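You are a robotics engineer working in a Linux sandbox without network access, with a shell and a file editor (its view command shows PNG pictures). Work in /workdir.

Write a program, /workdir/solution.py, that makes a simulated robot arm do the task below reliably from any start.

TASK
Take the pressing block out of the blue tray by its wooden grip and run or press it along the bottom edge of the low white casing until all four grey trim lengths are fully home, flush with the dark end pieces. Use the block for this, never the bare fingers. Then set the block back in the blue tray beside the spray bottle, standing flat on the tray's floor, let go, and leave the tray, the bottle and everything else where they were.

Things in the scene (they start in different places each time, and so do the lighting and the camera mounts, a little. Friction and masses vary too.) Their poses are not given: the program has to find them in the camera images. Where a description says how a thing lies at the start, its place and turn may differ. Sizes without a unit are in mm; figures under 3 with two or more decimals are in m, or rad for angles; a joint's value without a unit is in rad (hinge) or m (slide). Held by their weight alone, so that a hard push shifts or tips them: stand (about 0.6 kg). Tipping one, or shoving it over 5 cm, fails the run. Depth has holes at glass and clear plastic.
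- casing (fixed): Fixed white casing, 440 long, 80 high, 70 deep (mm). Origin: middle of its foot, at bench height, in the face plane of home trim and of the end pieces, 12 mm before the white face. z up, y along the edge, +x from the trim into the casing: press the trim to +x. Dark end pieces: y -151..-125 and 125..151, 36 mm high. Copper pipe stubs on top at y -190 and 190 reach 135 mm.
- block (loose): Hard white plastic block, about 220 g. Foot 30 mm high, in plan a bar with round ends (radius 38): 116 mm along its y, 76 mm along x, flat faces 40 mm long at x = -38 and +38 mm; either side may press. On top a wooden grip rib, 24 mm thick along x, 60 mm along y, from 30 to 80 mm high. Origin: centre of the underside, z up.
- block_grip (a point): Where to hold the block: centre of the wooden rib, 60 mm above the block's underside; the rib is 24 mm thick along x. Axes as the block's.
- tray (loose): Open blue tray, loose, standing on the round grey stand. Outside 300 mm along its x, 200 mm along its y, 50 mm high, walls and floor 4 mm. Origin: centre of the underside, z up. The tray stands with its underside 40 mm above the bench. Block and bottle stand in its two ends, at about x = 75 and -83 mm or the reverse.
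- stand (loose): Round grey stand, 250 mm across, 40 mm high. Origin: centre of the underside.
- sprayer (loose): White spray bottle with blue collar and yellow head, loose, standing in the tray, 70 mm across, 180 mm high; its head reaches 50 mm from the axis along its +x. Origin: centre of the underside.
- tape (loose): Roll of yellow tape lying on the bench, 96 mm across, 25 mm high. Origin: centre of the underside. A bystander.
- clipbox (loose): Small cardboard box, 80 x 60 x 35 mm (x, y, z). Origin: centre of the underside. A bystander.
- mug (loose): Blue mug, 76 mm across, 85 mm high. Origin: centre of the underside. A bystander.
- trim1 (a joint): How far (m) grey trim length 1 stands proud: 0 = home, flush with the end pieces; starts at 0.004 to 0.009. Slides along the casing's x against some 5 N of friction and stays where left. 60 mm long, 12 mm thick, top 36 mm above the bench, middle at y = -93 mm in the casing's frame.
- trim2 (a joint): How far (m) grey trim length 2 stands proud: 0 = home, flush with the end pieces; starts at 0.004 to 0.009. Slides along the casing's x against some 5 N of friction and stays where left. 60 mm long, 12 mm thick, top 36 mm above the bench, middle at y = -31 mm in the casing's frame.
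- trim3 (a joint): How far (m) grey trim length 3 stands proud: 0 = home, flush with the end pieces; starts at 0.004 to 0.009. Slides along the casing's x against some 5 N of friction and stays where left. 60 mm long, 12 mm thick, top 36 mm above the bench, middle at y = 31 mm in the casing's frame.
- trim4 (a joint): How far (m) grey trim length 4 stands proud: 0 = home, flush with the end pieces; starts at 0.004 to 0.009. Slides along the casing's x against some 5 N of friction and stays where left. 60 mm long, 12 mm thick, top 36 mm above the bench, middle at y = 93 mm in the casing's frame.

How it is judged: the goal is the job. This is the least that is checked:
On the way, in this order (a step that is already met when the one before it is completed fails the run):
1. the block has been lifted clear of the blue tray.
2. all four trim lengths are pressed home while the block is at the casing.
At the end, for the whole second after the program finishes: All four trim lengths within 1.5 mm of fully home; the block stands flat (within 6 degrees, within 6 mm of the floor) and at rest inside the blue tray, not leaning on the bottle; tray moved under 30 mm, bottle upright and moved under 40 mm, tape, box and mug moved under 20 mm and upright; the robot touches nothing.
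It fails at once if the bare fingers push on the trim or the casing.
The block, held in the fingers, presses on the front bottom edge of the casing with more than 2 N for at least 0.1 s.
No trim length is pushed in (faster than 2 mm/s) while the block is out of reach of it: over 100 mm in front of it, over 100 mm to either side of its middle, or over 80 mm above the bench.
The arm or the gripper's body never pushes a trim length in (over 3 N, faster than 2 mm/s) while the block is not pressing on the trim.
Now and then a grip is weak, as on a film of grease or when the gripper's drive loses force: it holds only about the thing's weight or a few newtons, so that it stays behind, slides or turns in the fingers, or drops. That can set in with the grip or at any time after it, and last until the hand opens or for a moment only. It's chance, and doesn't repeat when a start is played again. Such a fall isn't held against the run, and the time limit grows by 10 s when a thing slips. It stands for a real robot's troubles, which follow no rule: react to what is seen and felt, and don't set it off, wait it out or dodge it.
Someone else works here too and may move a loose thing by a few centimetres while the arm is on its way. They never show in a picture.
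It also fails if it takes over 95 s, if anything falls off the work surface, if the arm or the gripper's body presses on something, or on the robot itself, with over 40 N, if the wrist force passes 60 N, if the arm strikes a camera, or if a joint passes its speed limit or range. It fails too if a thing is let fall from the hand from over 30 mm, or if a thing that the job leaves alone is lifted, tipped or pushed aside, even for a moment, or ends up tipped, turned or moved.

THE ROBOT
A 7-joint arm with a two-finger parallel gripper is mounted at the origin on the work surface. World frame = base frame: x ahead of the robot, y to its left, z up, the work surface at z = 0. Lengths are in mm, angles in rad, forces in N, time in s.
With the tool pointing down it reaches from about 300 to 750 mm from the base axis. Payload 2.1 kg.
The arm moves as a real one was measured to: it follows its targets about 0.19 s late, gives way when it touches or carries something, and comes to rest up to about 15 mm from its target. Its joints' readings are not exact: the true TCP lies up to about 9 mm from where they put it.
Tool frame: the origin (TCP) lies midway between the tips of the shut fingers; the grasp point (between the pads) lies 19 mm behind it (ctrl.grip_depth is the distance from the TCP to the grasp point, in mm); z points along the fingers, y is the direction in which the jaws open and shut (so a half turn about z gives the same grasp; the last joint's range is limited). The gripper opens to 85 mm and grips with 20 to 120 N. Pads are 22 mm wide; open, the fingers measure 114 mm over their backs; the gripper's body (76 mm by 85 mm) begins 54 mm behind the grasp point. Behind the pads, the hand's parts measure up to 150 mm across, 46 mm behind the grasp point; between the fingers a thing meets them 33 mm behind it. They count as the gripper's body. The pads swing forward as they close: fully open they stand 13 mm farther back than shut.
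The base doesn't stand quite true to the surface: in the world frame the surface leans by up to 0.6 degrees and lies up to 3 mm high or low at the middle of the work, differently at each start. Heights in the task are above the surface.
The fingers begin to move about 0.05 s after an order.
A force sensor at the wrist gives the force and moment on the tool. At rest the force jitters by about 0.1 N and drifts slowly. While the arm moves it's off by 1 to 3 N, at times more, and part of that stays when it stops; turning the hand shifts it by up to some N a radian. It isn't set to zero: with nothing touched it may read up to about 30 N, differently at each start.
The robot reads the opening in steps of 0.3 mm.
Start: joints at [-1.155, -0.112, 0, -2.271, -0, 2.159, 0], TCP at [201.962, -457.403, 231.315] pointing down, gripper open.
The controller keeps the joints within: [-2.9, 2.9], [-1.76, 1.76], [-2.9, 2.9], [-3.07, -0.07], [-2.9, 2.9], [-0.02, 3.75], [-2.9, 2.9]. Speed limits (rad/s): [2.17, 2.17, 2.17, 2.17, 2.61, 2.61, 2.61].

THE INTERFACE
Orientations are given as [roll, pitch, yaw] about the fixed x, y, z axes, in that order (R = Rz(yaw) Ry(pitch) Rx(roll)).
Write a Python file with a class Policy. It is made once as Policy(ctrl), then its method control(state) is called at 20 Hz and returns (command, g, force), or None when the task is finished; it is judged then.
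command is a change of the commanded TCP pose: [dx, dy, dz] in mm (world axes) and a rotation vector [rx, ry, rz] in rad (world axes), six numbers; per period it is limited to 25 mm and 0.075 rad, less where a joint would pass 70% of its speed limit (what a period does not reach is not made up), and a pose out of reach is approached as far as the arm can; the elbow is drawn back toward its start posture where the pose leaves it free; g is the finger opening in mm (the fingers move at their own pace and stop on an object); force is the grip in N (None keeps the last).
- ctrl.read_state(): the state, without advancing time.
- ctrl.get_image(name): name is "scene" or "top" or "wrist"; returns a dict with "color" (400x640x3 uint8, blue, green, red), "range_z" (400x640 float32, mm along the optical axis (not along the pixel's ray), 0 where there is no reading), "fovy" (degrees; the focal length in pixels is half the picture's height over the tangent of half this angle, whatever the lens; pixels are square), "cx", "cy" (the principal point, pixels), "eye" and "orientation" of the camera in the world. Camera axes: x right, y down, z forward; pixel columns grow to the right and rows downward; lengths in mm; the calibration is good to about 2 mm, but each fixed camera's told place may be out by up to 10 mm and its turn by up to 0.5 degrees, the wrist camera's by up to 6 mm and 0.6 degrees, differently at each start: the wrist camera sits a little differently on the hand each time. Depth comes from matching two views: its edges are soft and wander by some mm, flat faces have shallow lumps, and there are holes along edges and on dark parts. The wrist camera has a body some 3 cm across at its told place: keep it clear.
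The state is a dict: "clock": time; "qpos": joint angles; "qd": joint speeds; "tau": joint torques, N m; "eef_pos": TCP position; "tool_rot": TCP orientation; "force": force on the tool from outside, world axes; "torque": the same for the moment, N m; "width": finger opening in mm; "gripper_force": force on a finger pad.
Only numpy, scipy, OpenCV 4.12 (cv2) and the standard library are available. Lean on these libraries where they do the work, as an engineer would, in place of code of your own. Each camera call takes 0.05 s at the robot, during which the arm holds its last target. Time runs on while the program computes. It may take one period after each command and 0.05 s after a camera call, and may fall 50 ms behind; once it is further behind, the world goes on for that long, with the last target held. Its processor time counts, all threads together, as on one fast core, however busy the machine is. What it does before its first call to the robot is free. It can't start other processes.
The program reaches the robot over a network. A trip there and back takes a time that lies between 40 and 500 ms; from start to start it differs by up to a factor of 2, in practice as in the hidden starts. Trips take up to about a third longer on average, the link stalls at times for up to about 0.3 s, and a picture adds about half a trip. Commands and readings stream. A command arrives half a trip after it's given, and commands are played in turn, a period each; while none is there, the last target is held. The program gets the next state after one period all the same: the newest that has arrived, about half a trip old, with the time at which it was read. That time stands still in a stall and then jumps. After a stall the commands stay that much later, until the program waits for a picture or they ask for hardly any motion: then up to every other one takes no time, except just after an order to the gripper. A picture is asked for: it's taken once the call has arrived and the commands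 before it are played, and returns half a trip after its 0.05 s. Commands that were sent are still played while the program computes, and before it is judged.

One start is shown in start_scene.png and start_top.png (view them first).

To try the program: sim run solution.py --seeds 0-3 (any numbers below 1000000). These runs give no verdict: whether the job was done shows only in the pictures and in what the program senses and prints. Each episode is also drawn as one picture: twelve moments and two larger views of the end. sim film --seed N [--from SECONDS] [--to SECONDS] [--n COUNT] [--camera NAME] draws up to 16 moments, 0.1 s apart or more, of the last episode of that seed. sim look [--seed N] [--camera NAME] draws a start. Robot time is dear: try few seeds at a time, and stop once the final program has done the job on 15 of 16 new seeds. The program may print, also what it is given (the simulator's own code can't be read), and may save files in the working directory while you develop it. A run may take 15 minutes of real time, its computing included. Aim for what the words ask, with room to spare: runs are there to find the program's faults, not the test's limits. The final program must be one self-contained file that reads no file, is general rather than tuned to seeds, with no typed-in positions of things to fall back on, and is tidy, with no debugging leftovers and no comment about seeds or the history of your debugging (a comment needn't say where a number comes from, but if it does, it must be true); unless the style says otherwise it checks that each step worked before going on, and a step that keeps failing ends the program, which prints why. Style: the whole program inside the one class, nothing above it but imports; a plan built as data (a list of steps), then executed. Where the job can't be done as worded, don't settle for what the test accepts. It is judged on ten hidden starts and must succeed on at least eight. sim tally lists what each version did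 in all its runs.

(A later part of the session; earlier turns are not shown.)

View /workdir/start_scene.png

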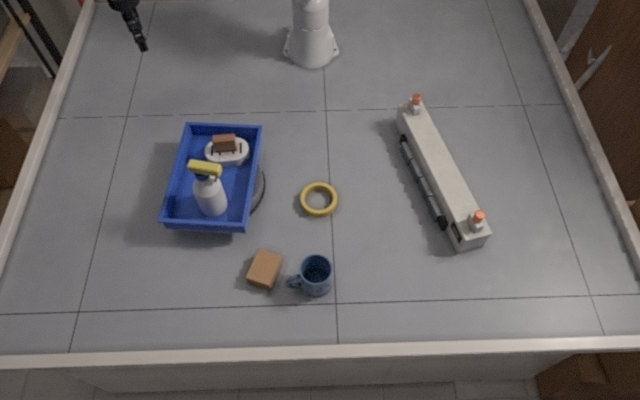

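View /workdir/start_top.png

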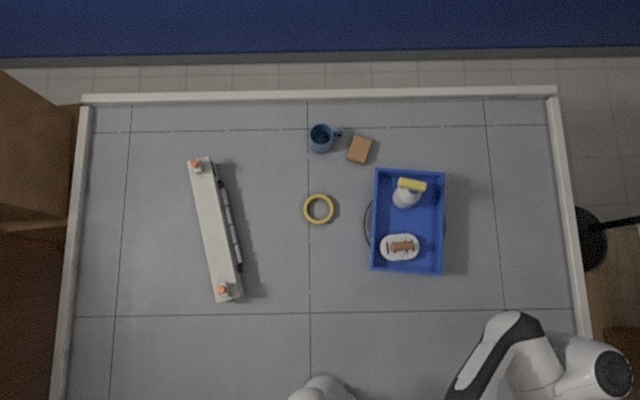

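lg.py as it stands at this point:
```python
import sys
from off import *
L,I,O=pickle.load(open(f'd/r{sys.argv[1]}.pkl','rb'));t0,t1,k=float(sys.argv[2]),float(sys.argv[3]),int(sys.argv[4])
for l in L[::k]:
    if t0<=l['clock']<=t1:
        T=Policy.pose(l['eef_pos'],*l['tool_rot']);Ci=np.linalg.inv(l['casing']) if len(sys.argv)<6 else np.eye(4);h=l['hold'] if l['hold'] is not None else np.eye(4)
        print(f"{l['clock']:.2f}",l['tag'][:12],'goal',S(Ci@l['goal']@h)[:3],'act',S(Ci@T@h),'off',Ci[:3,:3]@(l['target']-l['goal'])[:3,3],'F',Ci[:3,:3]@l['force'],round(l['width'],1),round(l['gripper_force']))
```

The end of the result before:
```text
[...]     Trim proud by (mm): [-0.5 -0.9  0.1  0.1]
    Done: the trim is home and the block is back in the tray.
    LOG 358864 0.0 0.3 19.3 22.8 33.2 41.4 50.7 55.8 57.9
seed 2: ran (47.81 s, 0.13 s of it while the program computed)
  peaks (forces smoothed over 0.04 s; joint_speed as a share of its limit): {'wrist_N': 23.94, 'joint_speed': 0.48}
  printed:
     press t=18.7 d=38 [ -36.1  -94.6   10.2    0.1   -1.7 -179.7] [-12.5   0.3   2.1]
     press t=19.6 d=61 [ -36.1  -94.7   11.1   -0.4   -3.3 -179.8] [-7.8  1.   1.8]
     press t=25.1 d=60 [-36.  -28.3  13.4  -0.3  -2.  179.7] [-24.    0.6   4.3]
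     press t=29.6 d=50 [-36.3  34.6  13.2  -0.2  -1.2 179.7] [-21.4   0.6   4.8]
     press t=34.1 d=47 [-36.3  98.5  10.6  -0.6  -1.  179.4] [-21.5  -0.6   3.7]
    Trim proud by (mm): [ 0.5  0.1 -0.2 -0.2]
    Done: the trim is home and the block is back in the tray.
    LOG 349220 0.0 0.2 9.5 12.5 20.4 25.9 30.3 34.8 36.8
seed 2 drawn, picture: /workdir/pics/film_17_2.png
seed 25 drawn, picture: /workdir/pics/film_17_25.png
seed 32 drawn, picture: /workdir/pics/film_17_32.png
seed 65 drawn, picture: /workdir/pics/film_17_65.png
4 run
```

```bash
cd /workdir; python3 lg.py 358864 8 13 2 w | cut -c1-170; python3 lg.py 358864 23 51 5; sim film --seed 32 --from 22 --to 52 --n 16 --camera scene
```

View /workdir/pics/film_17_32.png

```text
8.09 take the blo goal [ 642.8 -124.8   96. ] act [ 642.7 -124.1   98.6 -179.2   -0.9  -83.7] off [11.2  7.4  1.8] F [ 2.4 -1.9  4.4] 50.0 0
8.19 take the blo goal [ 642.8 -124.8   96. ] act [ 642.7 -124.1   98.5 -179.2   -0.9  -83.7] off [11.2  7.4  1.8] F [ 2.3 -2.   4.4] 50.0 0
8.28 take the blo goal [ 642.8 -124.8   96. ] act [ 642.6 -124.1   98.5 -179.2   -0.9  -83.7] off [11.2  7.4  1.8] F [ 2.5 -1.9  4.5] 50.0 0
8.39 take the blo goal [ 642.8 -124.8   96. ] act [ 642.7 -124.1   98.5 -179.2   -0.9  -83.7] off [11.2  7.4  1.8] F [ 2.5 -1.9  4.4] 50.0 0
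8.49 take the blo goal [ 642.8 -124.8   96. ] act [ 642.7 -124.    98.5 -179.2   -0.8  -83.2] off [11.2  7.4  1.8] F [ 2.3 -1.6  4.5] 50.0 0
8.59 take the blo goal [ 642.8 -124.8   96. ] act [ 642.7 -124.1   98.4 -179.2   -0.7  -82.7] off [11.2  7.4  1.8] F [ 2.6 -1.7  4.5] 50.0 0
9.19 take the blo goal [ 642.8 -124.8   96. ] act [ 642.5 -124.7   98.3 -179.1   -0.6  -82.4] off [11.2  7.4  1.8] F [ 2.5 -1.9  4.4] 50.0 0
9.30 take the blo goal [ 642.8 -124.8   96. ] act [ 642.6 -124.6   98.3 -179.1   -0.6  -82.4] off [11.2  7.4  1.8] F [ 2.5 -2.   4.5] 50.0 0
9.40 take the blo goal [ 642.8 -124.8   96. ] act [ 642.6 -124.6   98.3 -179.1   -0.6  -82.4] off [11.2  7.4  1.8] F [ 2.6 -2.1  4.4] 40.3 0
9.51 take the blo goal [ 642.8 -124.8   96. ] act [ 642.6 -124.7   98.3 -179.1   -0.6  -82.4] off [11.2  7.4  1.8] F [ 1.5 -2.1  7.4] 24.4 2
9.61 take the blo goal [ 642.8 -124.8   96. ] act [ 642.9 -124.7   98.5 -179.1   -0.6  -82.4] off [11.2  7.4  1.8] F [ 1.9 -1.7  8.2] 22.8 98
9.71 take the blo goal [ 642.8 -124.8   96. ] act [ 642.9 -124.7   98.5 -179.1   -0.6  -82.4] off [11.2  7.4  1.8] F [ 1.8 -1.9  7.2] 22.8 98
9.80 take the blo goal [ 642.8 -124.8   96. ] act [ 642.9 -124.7   98.5 -179.1   -0.6  -82.4] off [11.2  7.4  1.8] F [ 1.8 -1.8  7.8] 22.8 98
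10.23 take the blo goal [ 643.4 -124.    55.6] act [ 643.6 -123.9   54.3    0.7    0.7 -172.4] off [11.2  7.4  1.8] F [ 1.7 -1.9  8.8] 22.8 98
10.32 take the blo goal [ 643.4 -124.    65.2] act [ 643.6 -124.    54.3    0.7    0.7 -172.4] off [11.2  7.4  1.8] F [ 1.7 -1.8  8.9] 22.8 98
10.43 take the blo goal [ 643.4 -124.    78.7] act [ 643.6 -123.9   54.3    0.7    0.7 -172.4] off [11.2  7.4  1.8] F [ 1.7 -1.7  8.8] 22.8 98
10.53 take the blo goal [ 643.4 -124.    93.7] act [ 643.6 -123.9   54.4    0.6    0.7 -172.4] off [11.2  7.4  1.8] F [ 2.  -1.9  7.1] 22.8 98
10.63 take the blo goal [ 643.4 -124.   108.3] act [ 643.7 -124.    54.5    0.6    0.7 -172.4] off [11.2  7.4  1.8] F [ 2.3 -2.   1.7] 23.3 54
10.73 take the blo goal [ 643.4 -124.   120.1] act [ 644.5 -124.2   55.9    0.7    0.9 -172.4] off [11.2  7.4  1.8] F [ 2.4 -2.2  1.1] 23.6 29
10.83 take the blo goal [ 643.4 -124.   127. ] act [ 647.1 -124.9   62.9    0.8    1.2 -172.4] off [11.2  7.4  1.8] F [ 2.5 -2.6  1.1] 23.6 23
10.93 take the blo goal [ 643.4 -124.   128. ] act [ 648.7 -125.7   76.5    0.9    1.4 -172.4] off [11.2  7.4  1.8] F [ 2.3 -1.6  3.1] 23.6 15
11.03 take the blo goal [ 643.4 -124.   128. ] act [ 650.  -126.2   93.8    1.     1.6 -172.4] off [11.2  7.4  1.8] F [ 3.4 -1.9  4.6] 16.5 0
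11.13 take the blo goal [ 642.8 -124.8  172.1] act [ 649.8 -126.8  155.  -177.9   -1.1  -82.5] off [11.2  7.4  1.8] F [ 3.8 -2.4  5.2] 1.0 0
11.23 take the blo goal [ 642.8 -124.8  172.1] act [ 650.  -126.6  166.8 -177.6   -1.2  -82.5] off [11.2  7.4  1.8] F [ 2.6 -2.3  5.5] 0.0 0
11.33 take the blo goal [ 642.8 -124.8  172.1] act [ 649.6 -126.3  171.2 -177.5   -1.2  -82.5] off [11.2  7.4  1.8] F [ 2.  -1.9  5.4] 0.0 0
11.43 take the blo goal [ 642.8 -124.8  172.1] act [ 649.3 -126.2  171.2 -177.6   -1.2  -82.5] off [11.2  7.4  1.8] F [ 2.1 -1.9  4.4] 0.0 0
11.53 take the blo goal [ 642.8 -124.8  172.1] act [ 649.1 -126.3  171.1 -177.6   -1.2  -82.5] off [11.2  7.4  1.8] F [ 2.2 -1.7  4.6] 0.0 0
11.63 take the blo goal [ 642.8 -124.8  171.8] act [ 649.  -126.4  171.1 -177.7   -1.2  -82.5] off [11.2  7.4  1.8] F [ 2.3 -1.8  4.4] 0.0 0
12.05 take the blo goal [ 643.2 -124.8  170. ] act [ 649.  -126.4  171.  -177.7   -1.2  -82.5] off [11.2  7.4  1.8] F [ 2.2 -1.8  4.5] 0.0 0
12.15 take the blo goal [ 643.8 -124.8  166.9] act [ 649.  -126.4  171.1 -177.7   -1.2  -82.5] off [11.2  7.4  1.8] F [ 2.2 -1.8  4.5] 0.0 0
12.25 take the blo goal [ 644.5 -124.8  163.3] act [ 649.  -126.4  171.1 -177.7   -1.2  -82.5] off [11.2  7.4  1.8] F [ 2.1 -1.9  4.5] 10.7 0
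12.35 take the blo goal [ 645.2 -124.8  159.8] act [ 648.9 -126.5  171.  -177.7   -1.2  -82.6] off [11.2  7.4  1.8] F [ 2.3 -1.9  4.5] 25.7 0
12.45 take the blo goal [ 645.7 -124.8  157.2] act [ 648.8 -126.7  170.5 -177.7   -1.1  -83.1] off [11.2  7.4  1.8] F [ 2.4 -2.1  4.5] 40.9 0
12.55 take the blo goal [ 646.  -124.9  156.2] act [ 648.2 -127.   168.4 -177.8   -1.   -84.7] off [11.2  7.4  1.8] F [ 2.2 -2.4  4.5] 50.0 0
12.65 take the blo goal [ 646.  -124.9  156.2] act [ 647.4 -126.8  165.2 -178.1   -0.9  -86.5] off [11.2  7.4  1.8] F [ 2.7 -2.1  4.3] 50.0 0
12.75 take the blo goal [ 646.  -124.9  156.2] act [ 646.6 -126.2  161.5 -178.4   -0.8  -88.5] off [11.2  7.4  1.8] F [ 3.2 -1.3  4.3] 50.0 0
12.85 take the blo goal [ 646.  -124.9  156.2] act [ 645.8 -125.7  158.2 -178.6   -0.8  -90.2] off [11.2  7.4  1.8] F [ 2.8 -1.7  3.9] 50.0 0
12.95 take the blo goal [ 646.  -124.9  156.2] act [ 645.3 -125.3  156.1 -178.8   -0.8  -91.1] off [11.2  7.4  1.8] F [ 2.5 -1.8  4.3] 50.0 0
23.17 press trim 1 goal [-74.7  42.5 114.5] act [-83.6  60.2 111.   -2.3  -0.3 179.4] off [ 0.2 -0.3  1.6] F [-1.9 -3.1  1.2] 22.8 98
23.42 press trim 1 goal [-74.6   6.2  98.6] act [-81.4  60.7 111.   -2.3  -0.5 179.8] off [ 0.2 -0.3  1.6] F [-1.7 -3.4  1.6] 22.8 98
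23.67 press trim 1 goal [-72.4 -51.2  73.3] act [ -83.2   51.7  109.    -1.4   -3.3 -179.7] off [ 0.2 -0.3  1.6] F [-2.5 -1.3  1.3] 22.8 98
23.92 press trim 1 goal [-70.5 -91.5  55.6] act [ -80.5    8.4   93.8    0.1   -6.5 -179.6] off [ 0.2 -0.3  1.6] F [-2.  -2.3  1.8] 22.8 98
24.17 press trim 1 goal [-70.4 -93.   55. ] act [ -77.3  -47.9   65.5    0.2   -9.2 -179.6] off [ 0.2 -0.3  1.6] F [-2.1 -4.9  0.9] 22.8 98
24.42 press trim 1 goal [-70.4 -93.   55. ] act [ -74.4  -79.    44.2   -0.1  -10.3 -179.7] off [ 0.2 -0.3  1.6] F [-0.7 -3.9  0.2] 22.8 98
24.67 press trim 1 goal [-70.4 -93.   55. ] act [ -74.5  -83.4   44.8    0.1  -10.8 -179.7] off [ 0.2 -0.3  1.6] F [-0.8 -2.9  1.8] 22.8 98
24.92 press trim 1 goal [-70.2 -92.9  55.4] act [ -75.3  -84.4   46.8    0.   -11.1 -179.7] off [ 0.2 -0.3  1.6] F [-1.5 -2.9  1.5] 22.8 98
25.55 press trim 1 goal [-70.4 -93.   55. ] act [ -77.2  -85.    47.2    0.2  -11.6 -179.6] off [ 7.2 -8.5  9.3] F [-1.2 -2.9  1.2] 22.8 98
25.79 press trim 1 goal [-70.4 -93.   55. ] act [ -77.3  -86.1   49.5    0.2  -11.9 -179.6] off [ 7.2 -8.5  9.3] F [-2.1 -2.4  0.8] 22.8 98
26.05 press trim 1 goal [-70.4 -93.   55. ] act [ -72.   -92.    58.1    0.4  -12.2 -179.6] off [ 7.2 -8.5  9.3] F [-1.4 -3.2  1.5] 22.8 98
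26.30 press trim 1 goal [-62.2 -93.   52.3] act [ -72.5  -92.    56.7    0.3  -12.3 -179.8] off [ 7.2 -8.5  9.3] F [-1.8 -3.3  1.2] 22.8 98
26.55 press trim 1 goal [-55.4 -93.1  40.7] act [ -72.4  -92.    56.2    0.3  -12.4 -179.9] off [ 7.2 -8.5  9.3] F [-1.8 -3.1  1.7] 22.8 98
26.79 press trim 1 goal [-55.4 -93.   33.4] act [ -61.8  -91.3   52.4    0.2  -12.2 -179.6] off [ 7.2 -8.5  9.3] F [-1.7 -3.   1.6] 22.8 98
27.05 press trim 1 goal [-55.4 -93.   33.4] act [ -57.6  -87.3   39.9   -0.5  -12.6 -179.4] off [ 7.2 -8.5  9.3] F [-1.5 -3.1  0.9] 22.8 98
27.30 press trim 1 goal [-55.4 -93.   33.4] act [ -60.3  -87.    35.    -0.8  -12.8 -179.6] off [ 7.2 -8.5  9.3] F [-1.6 -3.1  1. ] 22.8 98
27.54 press trim 1 goal [-55.4 -93.   33.4] act [ -59.8  -88.1   36.1   -0.7  -12.8 -179.8] off [ 8.5 -9.9  8.5] F [-1.5 -3.1  1.6] 22.8 98
27.78 press trim 1 goal [-55.4 -93.   33.4] act [ -59.4  -88.    36.3   -0.7  -12.8 -179.8] off [ 11.1 -12.9   6.7] F [-1.7 -3.   1.6] 22.8 98
28.05 press trim 1 goal [-55.4 -93.   33.4] act [ -59.1  -87.9   36.2   -0.7  -12.7 -179.9] off [ 12.1 -14.4   5.8] F [-1.9 -3.1  1.5] 22.8 98
28.30 press trim 1 goal [-55.4 -93.   33.4] act [-56.2 -90.   34.9  -0.4 -12.3 179.8] off [ 14.2 -17.5   4. ] F [-1.6 -2.9  1. ] 22.8 98
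28.54 press trim 1 goal [-55.4 -93.   33.4] act [-55.4 -90.9  34.2  -0.3 -12.1 179.7] off [ 14.2 -17.5   4. ] F [-1.3 -2.8  1.4] 22.8 98
28.75 press trim 1 goal [-55.4 -93.   33.4] act [-52.6 -94.5  32.3   0.3 -11.6 179.5] off [ 14.2 -17.5   4. ] F [-1.5 -3.6  1.3] 22.8 98
29.05 press trim 1 goal [-55.4 -93.   33.4] act [-52.5 -95.2  31.4   0.3 -11.6 179.4] off [ 14.2 -17.5   4. ] F [-1.6 -3.3  1.3] 22.8 98
29.30 press trim 1 goal [-55.4 -93.   33.4] act [-52.3 -95.3  31.6   0.3 -11.6 179.4] off [ 11.5 -15.4   5.9] F [-1.7 -3.1  1.4] 22.8 98
29.55 press trim 1 goal [-55.4 -93.   33.4] act [-52.3 -95.3  31.6   0.3 -11.6 179.3] off [ 11.5 -15.4   5.9] F [-1.6 -3.   1.4] 22.8 98
29.80 press trim 1 goal [-55.1 -93.   33.4] act [-52.8 -95.5  31.8   0.4 -11.6 179.3] off [ 11.5 -15.4   5.9] F [-1.5 -3.1  1.6] 22.8 98
30.05 press trim 1 goal [-47.  -93.   32.9] act [-53.5 -95.7  32.    0.4 -11.7 179.3] off [ 11.5 -15.4   5.9] F [-1.7 -2.9  1.6] 22.8 98
30.30 press trim 1 goal [-31.8 -93.   32.1] act [-53.5 -95.8  32.    0.4 -11.8 179.4] off [ 11.5 -15.4   5.9] F [-1.7 -3.1  1.5] 22.8 98
30.54 press trim 1 goal [-15.4 -93.   31.2] act [-51.7 -95.4  32.1   0.4 -11.8 179.5] off [ 11.5 -15.4   5.9] F [-2.  -3.1  1.2] 22.8 98
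30.80 press trim 1 goal [ -3.7 -93.   30.5] act [ -41.2  -96.1   32.6    0.7  -11.7 -179.8] off [ 11.5 -15.4   5.9] F [-7.3 -3.5  3.1] 22.8 98
31.03 press trim 1 goal [ -1.4 -93.   30.4] act [ -40.4  -97.2   32.7    0.5  -12.2 -179.6] off [ 11.5 -15.4   5.9] F [-10.1  -2.4   3.2] 22.8 98
31.30 press trim 1 goal [ -1.4 -93.   30.4] act [ -36.4  -99.9   33.1    0.4  -12.8 -179.5] off [ 11.5 -15.4   5.9] F [-12.7  -3.9   3.4] 22.8 98
31.55 press trim 1 goal [  1.1 -93.   30.4] act [ -36.  -100.4   33.5    0.2  -13.4 -179.6] off [ 11.5 -15.4   5.9] F [-14.6  -2.9   4.1] 22.8 98
31.80 press trim 1 goal [ 15.8 -93.   30.4] act [ -36.1 -100.5   33.6    0.2  -13.5 -179.6] off [ 11.5 -15.4   5.9] F [-14.6  -3.    4.3] 22.8 98
32.05 press trim 1 goal [ 18.3 -93.   30.4] act [ -36.  -100.5   33.6    0.2  -13.5 -179.6] off [ 11.5 -15.4   5.9] F [-15.1  -3.1   4.2] 22.8 98
32.30 press trim 1 goal [ 18.3 -93.   30.4] act [ -35.3 -100.4   34.     0.   -14.1 -179.6] off [ 11.5 -15.4   5.9] F [-19.3  -3.4   4.6] 22.8 98
32.54 press trim 1 goal [ 10.6 -93.   31.4] act [ -35.1 -100.5   34.7   -0.2  -15.  -179.7] off [ 11.5 -15.4   5.9] F [-20.7  -2.6   5. ] 22.8 98
32.79 press trim 1 goal [-22.2 -93.   35.9] act [ -35.1 -100.6   34.8   -0.3  -15.2 -179.6] off [ 11.5 -15.4   5.9] F [-20.4  -2.3   5. ] 22.8 98
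33.05 press trim 1 goal [-51.8 -93.   39.9] act [ -35.4 -100.7   34.9   -0.2  -15.2 -179.7] off [ 11.5 -15.4   5.9] F [-18.5  -1.8   4.5] 22.8 98
33.30 press trim 2 goal [-55.4 -92.8  45.4] act [ -36.7 -100.9   34.8   -0.3  -15.2 -179.8] off [ 11.5 -15.4   5.9] F [-8.7 -2.2  3.5] 22.8 99
33.54 press trim 2 goal [-55.2 -71.5  45.6] act [ -39.7 -104.2   33.2    0.4  -13.5  179.6] off [ 11.5 -15.4   5.9] F [-1.4 -3.3  1.2] 22.8 99
33.80 press trim 2 goal [-55.4 -32.8  45.4] act [ -55.  -105.1   36.     0.5  -13.   179.3] off [ 11.5 -15.4   5.9] F [-2.  -3.3  1.1] 22.8 99
34.05 press trim 2 goal [-55.4 -31.   45.4] act [ -55.6 -101.    40.6    0.6  -12.7  179.4] off [ 11.5 -15.4   5.9] F [-1.2 -4.   2. ] 22.8 99
34.30 press trim 2 goal [-55.4 -31.   45.4] act [ -52.4  -71.7   37.3    0.1  -12.  -179.8] off [ 11.5 -15.4   5.9] F [-1.1 -2.9  1.2] 22.8 99
34.55 press trim 2 goal [-55.4 -31.   45.4] act [ -49.6  -42.4   39.6   -0.5  -11.6 -179.7] off [ 11.5 -15.4   5.9] F [-1.5 -2.8  1.4] 22.8 99
34.80 press trim 2 goal [-55.9 -31.1  45. ] act [ -50.8  -39.3   40.7   -0.4  -11.8 -179.7] off [ 11.5 -15.4   5.9] F [-1.8 -3.2  1.3] 22.8 99
35.38 press trim 2 goal [-55.4 -31.   45.4] act [ -50.9  -39.    40.2   -0.5  -11.8 -179.7] off [ 7.1 -7.  11. ] F [-1.6 -3.   1.6] 22.8 99
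35.63 press trim 2 goal [-55.4 -31.   45.4] act [ -50.6  -39.2   40.4   -0.3  -11.7 -179.7] off [ 7.1 -7.  11. ] F [-1.2 -3.7  1.2] 22.8 99
35.88 press trim 2 goal [-55.4 -31.   45.4] act [ -52.5  -32.9   43.7   -0.2  -11.6 -180. ] off [ 7.1 -7.  11. ] F [-1.6 -3.   1.5] 22.8 99
36.13 press trim 2 goal [-55.4 -31.   44.5] act [-53.2 -30.7  46.   -0.1 -11.5 180. ] off [ 7.1 -7.  11. ] F [-1.7 -3.2  1.4] 22.8 99
36.37 press trim 2 goal [-55.4 -31.   33.4] act [-53.3 -30.4  45.5  -0.1 -11.5 180. ] off [ 7.1 -7.  11. ] F [-1.5 -3.1  1.7] 22.8 99
36.63 press trim 2 goal [-55.4 -31.   33.4] act [-53.4 -29.7  43.4  -0.  -11.5 180. ] off [ 7.1 -7.  11. ] F [-1.6 -3.6  2.1] 22.8 99
36.88 press trim 2 goal [-55.4 -31.   33.4] act [-54.2 -26.4  38.7  -0.1 -11.5 180. ] off [ 7.1 -7.  11. ] F [-1.6 -3.1  1.3] 22.8 99
37.12 press trim 2 goal [-55.4 -31.   33.4] act [-54.2 -26.5  38.5  -0.1 -11.4 180. ] off [  6.3 -11.7   5.8] F [-1.6 -3.3  1.3] 22.8 99
37.38 press trim 2 goal [-55.4 -31.   33.4] act [-54.7 -26.8  38.2   0.  -11.6 180. ] off [  6.3 -11.7   5.8] F [-1.6 -3.1  1.7] 22.8 99
37.62 press trim 2 goal [-55.4 -31.   33.4] act [ -55.6  -26.7   33.9   -0.   -11.8 -180. ] off [  6.3 -11.7   5.8] F [-1.3 -3.4  1.3] 22.8 99
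37.88 press trim 2 goal [-55.4 -31.   33.4] act [ -55.6  -26.6   33.2   -0.   -11.8 -180. ] off [  6.7 -16.1   6. ] F [-1.6 -3.6  1.7] 22.8 99
38.13 press trim 2 goal [-55.4 -31.   33.4] act [ -55.7  -26.7   33.2   -0.   -11.8 -179.9] off [  6.7 -16.1   6. ] F [-1.8 -3.4  1.5] 22.8 99
38.38 press trim 2 goal [-55.4 -31.   33.4] act [ -54.9  -30.2   34.     0.2  -11.8 -180. ] off [  6.7 -16.1   6. ] F [-1.6 -3.2  1.7] 22.8 99
38.63 press trim 2 goal [-52.3 -31.   33.3] act [ -54.8  -30.8   33.5    0.3  -11.8 -180. ] off [  6.7 -16.1   6. ] F [-1.8 -3.1  1.5] 22.8 99
38.88 press trim 2 goal [-41.6 -31.   32.9] act [-54.8 -30.9  33.5   0.3 -11.8 180. ] off [  6.7 -16.1   6. ] F [-2.  -3.   1.5] 22.8 99
39.12 press trim 2 goal [-26.1 -31.   32.2] act [-53.2 -32.2  33.5   0.4 -11.8 179.9] off [  6.7 -16.1   6. ] F [-2.3 -3.1  1.6] 22.8 99
39.38 press trim 2 goal [ -9.  -31.   31.6] act [-42.5 -34.1  32.8   0.7 -11.7 180. ] off [  6.7 -16.1   6. ] F [-6.1 -2.   2.7] 22.8 99
39.63 press trim 2 goal [  6.5 -31.   30.9] act [ -39.4  -34.7   32.9    0.7  -12.4 -179.9] off [  6.7 -16.1   6. ] F [-10.3  -2.9   3. ] 22.8 99
39.88 press trim 2 goal [ 17.3 -31.   30.5] act [ -35.6  -37.4   33.6    0.7  -13.4 -179.8] off [  6.7 -16.1   6. ] F [-14.3  -4.1   4.9] 22.8 99
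40.13 press trim 2 goal [ 20.4 -31.   30.4] act [ -35.1  -37.8   34.5    0.4  -14.6 -179.8] off [  6.7 -16.1   6. ] F [-18.   -3.5   5.3] 22.8 99
40.38 press trim 2 goal [ 20.4 -31.   30.4] act [ -34.8  -37.9   35.     0.1  -15.3 -179.9] off [  6.7 -16.1   6. ] F [-20.1  -3.    5.5] 22.8 99
40.63 press trim 2 goal [ 19.4 -31.   30.5] act [ -34.8  -37.9   35.1    0.   -15.5 -179.8] off [  6.7 -16.1   6. ] F [-19.9  -2.8   5.6] 22.8 99
40.69 press trim 2 goal [ -6.3 -31.   33.9] act [ -34.8  -38.    35.1    0.1  -15.5 -179.8] off [  6.7 -16.1   6. ] F [-19.9  -2.8   5.6] 22.8 99
41.13 press trim 2 goal [-42.1 -31.   38.6] act [ -34.8  -38.    35.1    0.1  -15.5 -179.8] off [  6.7 -16.1   6. ] F [-19.7  -2.8   5.4] 22.8 99
41.38 press trim 3 goal [-55.4 -31.   41.6] act [ -35.8  -38.2   35.2    0.1  -15.6 -179.9] off [  6.7 -16.1   6. ] F [-11.6  -1.9   3.6] 22.8 100
41.63 press trim 3 goal [-54.3 -27.9  54.8] act [-37.8 -41.   33.8   0.6 -14.7 179.5] off [  6.7 -16.1   6. ] F [-1.  -3.9  1.3] 22.8 100
41.88 press trim 3 goal [-52.9  10.2  54.9] act [-53.6 -43.6  34.3   1.  -13.8 179.2] off [  6.7 -16.1   6. ] F [-2.2 -3.   1.1] 22.8 100
42.13 press trim 3 goal [-53.8  63.7  55. ] act [-58.4 -45.7  44.5   1.4 -13.2 179.1] off [  6.7 -16.1   6. ] F [-1.2 -3.5  1.8] 22.8 100
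42.38 press trim 3 goal [-54.  71.  55.] act [-54.3 -32.   49.3   1.1  -9.2 179.2] off [  6.7 -16.1   6. ] F [-1.7 -4.3  1.8] 22.8 100
42.63 press trim 3 goal [-54.  71.  55.] act [-57.1  15.2  45.6   0.4  -4.2 179.2] off [  6.7 -16.1   6. ] F [-2.3 -3.8  1.1] 22.8 100
42.88 press trim 3 goal [-54.  71.  55.] act [-59.3  57.9  49.6   0.1  -2.  179.5] off [  6.7 -16.1   6. ] F [-1.7 -1.9  1.2] 22.8 100
43.13 press trim 3 goal [-55.5  71.1  54.6] act [-60.8  62.9  51.9   0.5  -1.7 179.5] off [  6.7 -16.1   6. ] F [-1.5 -3.   1.2] 22.8 100
43.92 press trim 3 goal [-54.  71.  55.] act [-60.9  62.7  51.9   0.5  -1.6 179.4] off [12.4 -8.2  9.1] F [-1.6 -3.1  1.1] 22.8 100
44.17 press trim 3 goal [-54.  71.  55.] act [-58.2  63.5  51.9   0.4  -1.4 179.6] off [12.4 -8.2  9.1] F [-1.9 -3.3  1.1] 22.8 100
44.40 press trim 3 goal [-54.  71.  55.] act [ -51.1   67.8   52.6    0.    -0.1 -180. ] off [12.4 -8.2  9.1] F [-1.5 -3.2  1.2] 22.8 100
44.65 press trim 3 goal [-54.  71.  55.] act [ -51.4   68.5   53.4    0.    -0.  -179.9] off [ 9.5 -5.6 10.8] F [-1.7 -3.4  1.2] 22.8 100
44.92 press trim 3 goal [-54.  71.  55.] act [ -51.8   68.8   53.4   -0.    -0.  -179.9] off [ 9.5 -5.6 10.8] F [-1.6 -3.5  1.1] 22.8 100
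45.17 press trim 3 goal [-54.  71.  55.] act [-54.2  70.4  54.5  -0.    0.  180. ] off [ 9.5 -5.6 10.8] F [-1.8 -3.7  1.1] 22.8 100
45.42 press trim 3 goal [-54.   71.   50.1] act [ -54.3   70.9   55.1    0.     0.  -180. ] off [ 9.5 -5.6 10.8] F [-1.8 -3.6  1.1] 22.8 100
45.67 press trim 3 goal [-54.   71.   35.2] act [ -54.2   71.3   54.9   -0.     0.  -180. ] off [ 9.5 -5.6 10.8] F [-1.6 -4.   1.3] 22.8 100
45.91 press trim 3 goal [-54.   71.   19.4] act [ -54.9   73.9   51.7   -0.     0.1 -180. ] off [ 9.5 -5.6 10.8] F [-2.1 -3.4  1.4] 22.8 100
46.17 press trim 3 goal [-54.  71.  12.] act [ -55.5   76.4   38.9    0.1    0.1 -180. ] off [ 9.5 -5.6 10.8] F [-1.9 -3.2  2.1] 22.8 100
46.41 press trim 3 goal [-54.  71.  12.] act [ -55.7   76.7   27.5   -0.     0.1 -180. ] off [ 9.5 -5.6 10.8] F [-1.4 -3.3  1.3] 22.8 100
46.67 press trim 3 goal [-54.  71.  12.] act [ -55.6   76.7   18.8   -0.1    0.1 -179.9] off [ 9.5 -5.6 10.8] F [-1.8 -3.1  0.9] 22.8 100
46.92 press trim 3 goal [-54.  71.  12.] act [ -55.6   76.8   17.6   -0.1    0.1 -180. ] off [ 11.3 -11.4   5.1] F [-1.9 -3.4  1.3] 22.8 100
47.17 press trim 3 goal [-54.  71.  12.] act [ -55.4   76.5   17.6   -0.     0.1 -179.9] off [ 11.3 -11.4   5.1] F [-2.  -3.3  1.8] 22.8 100
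47.42 press trim 3 goal [-54.  71.  12.] act [ -54.9   75.4   13.6    0.1    0.1 -179.9] off [ 11.3 -11.4   5.1] F [-1.9 -2.9  1.4] 22.8 100
47.67 press trim 3 goal [-53.3  71.   12. ] act [ -54.8   75.    12.2    0.1    0.1 -179.9] off [ 11.3 -11.4   5.1] F [-1.4 -3.3  1.7] 22.8 100
47.92 press trim 3 goal [-45.9  71.   11.7] act [ -54.6   74.6   12.5    0.1    0.2 -179.9] off [ 11.3 -11.4   5.1] F [-1.4 -3.1  1.6] 22.8 100
48.17 press trim 3 goal [-32.8  71.   11.2] act [ -52.9   74.7   12.7    0.1    0.2 -179.8] off [ 11.3 -11.4   5.1] F [-2.  -2.9  1.5] 22.8 100
48.42 press trim 3 goal [-16.5  71.   10.6] act [ -45.4   74.1   12.7    0.2    0.4 -179.1] off [ 11.3 -11.4   5.1] F [-2.  -3.4  1.4] 22.8 100
48.66 press trim 3 goal [ 0.3 71.  10. ] act [ -42.2   73.8   11.3    0.1    0.4 -179.4] off [ 11.3 -11.4   5.1] F [-10.1  -2.7   2.6] 22.8 100
48.92 press trim 3 goal [15.  71.   9.5] act [ -38.    73.3    9.7    0.1    0.3 -179.8] off [ 11.3 -11.4   5.1] F [-14.1  -2.3   4. ] 22.8 100
49.17 press trim 3 goal [24.9 71.   9.1] act [ -35.5   72.9    9.1   -0.    -0.3 -179.8] off [ 11.3 -11.4   5.1] F [-21.8  -1.3   5.7] 22.8 101
49.41 press trim 3 goal [27.7 71.   9. ] act [ -35.4   72.8    9.2   -0.3   -1.  -179.9] off [ 11.3 -11.4   5.1] F [-25.9  -1.    6.7] 22.8 100
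49.67 press trim 3 goal [27.7 71.   9. ] act [ -35.5   72.8    9.2   -0.6   -1.5 -179.9] off [ 11.3 -11.4   5.1] F [-28.   -0.9   7.2] 22.8 101
49.92 press trim 3 goal [27.7 71.   9. ] act [ -35.6   72.7    9.2   -0.6   -1.6 -179.9] off [ 11.3 -11.4   5.1] F [-28.   -0.7   7.4] 22.8 100
50.17 press trim 3 goal [ 6.6 71.  11.6] act [ -35.6   72.7    9.2   -0.6   -1.7 -179.9] off [ 11.3 -11.4   5.1] F [-27.9  -0.6   7.5] 22.8 100
50.42 press trim 3 goal [-32.8  71.   16.4] act [ -35.8   72.7    9.2   -0.6   -1.7 -179.9] off [ 11.3 -11.4   5.1] F [-23.6   0.1   6. ] 22.8 100
50.67 press trim 3 goal [-54.  71.  19.] act [ -36.8   72.9    8.9   -0.7   -1.5 -179.9] off [ 11.3 -11.4   5.1] F [-8.7 -2.5  0.6] 22.8 100
50.92 press trim 4 goal [-54.   81.3  15.7] act [ -40.1   67.9   10.5   -0.3   -0.1 -179.9] off [ 11.3 -11.4   5.1] F [-1.2 -3.5  0.9] 22.8 100
picture: /workdir/pics/part_0_32.png
```

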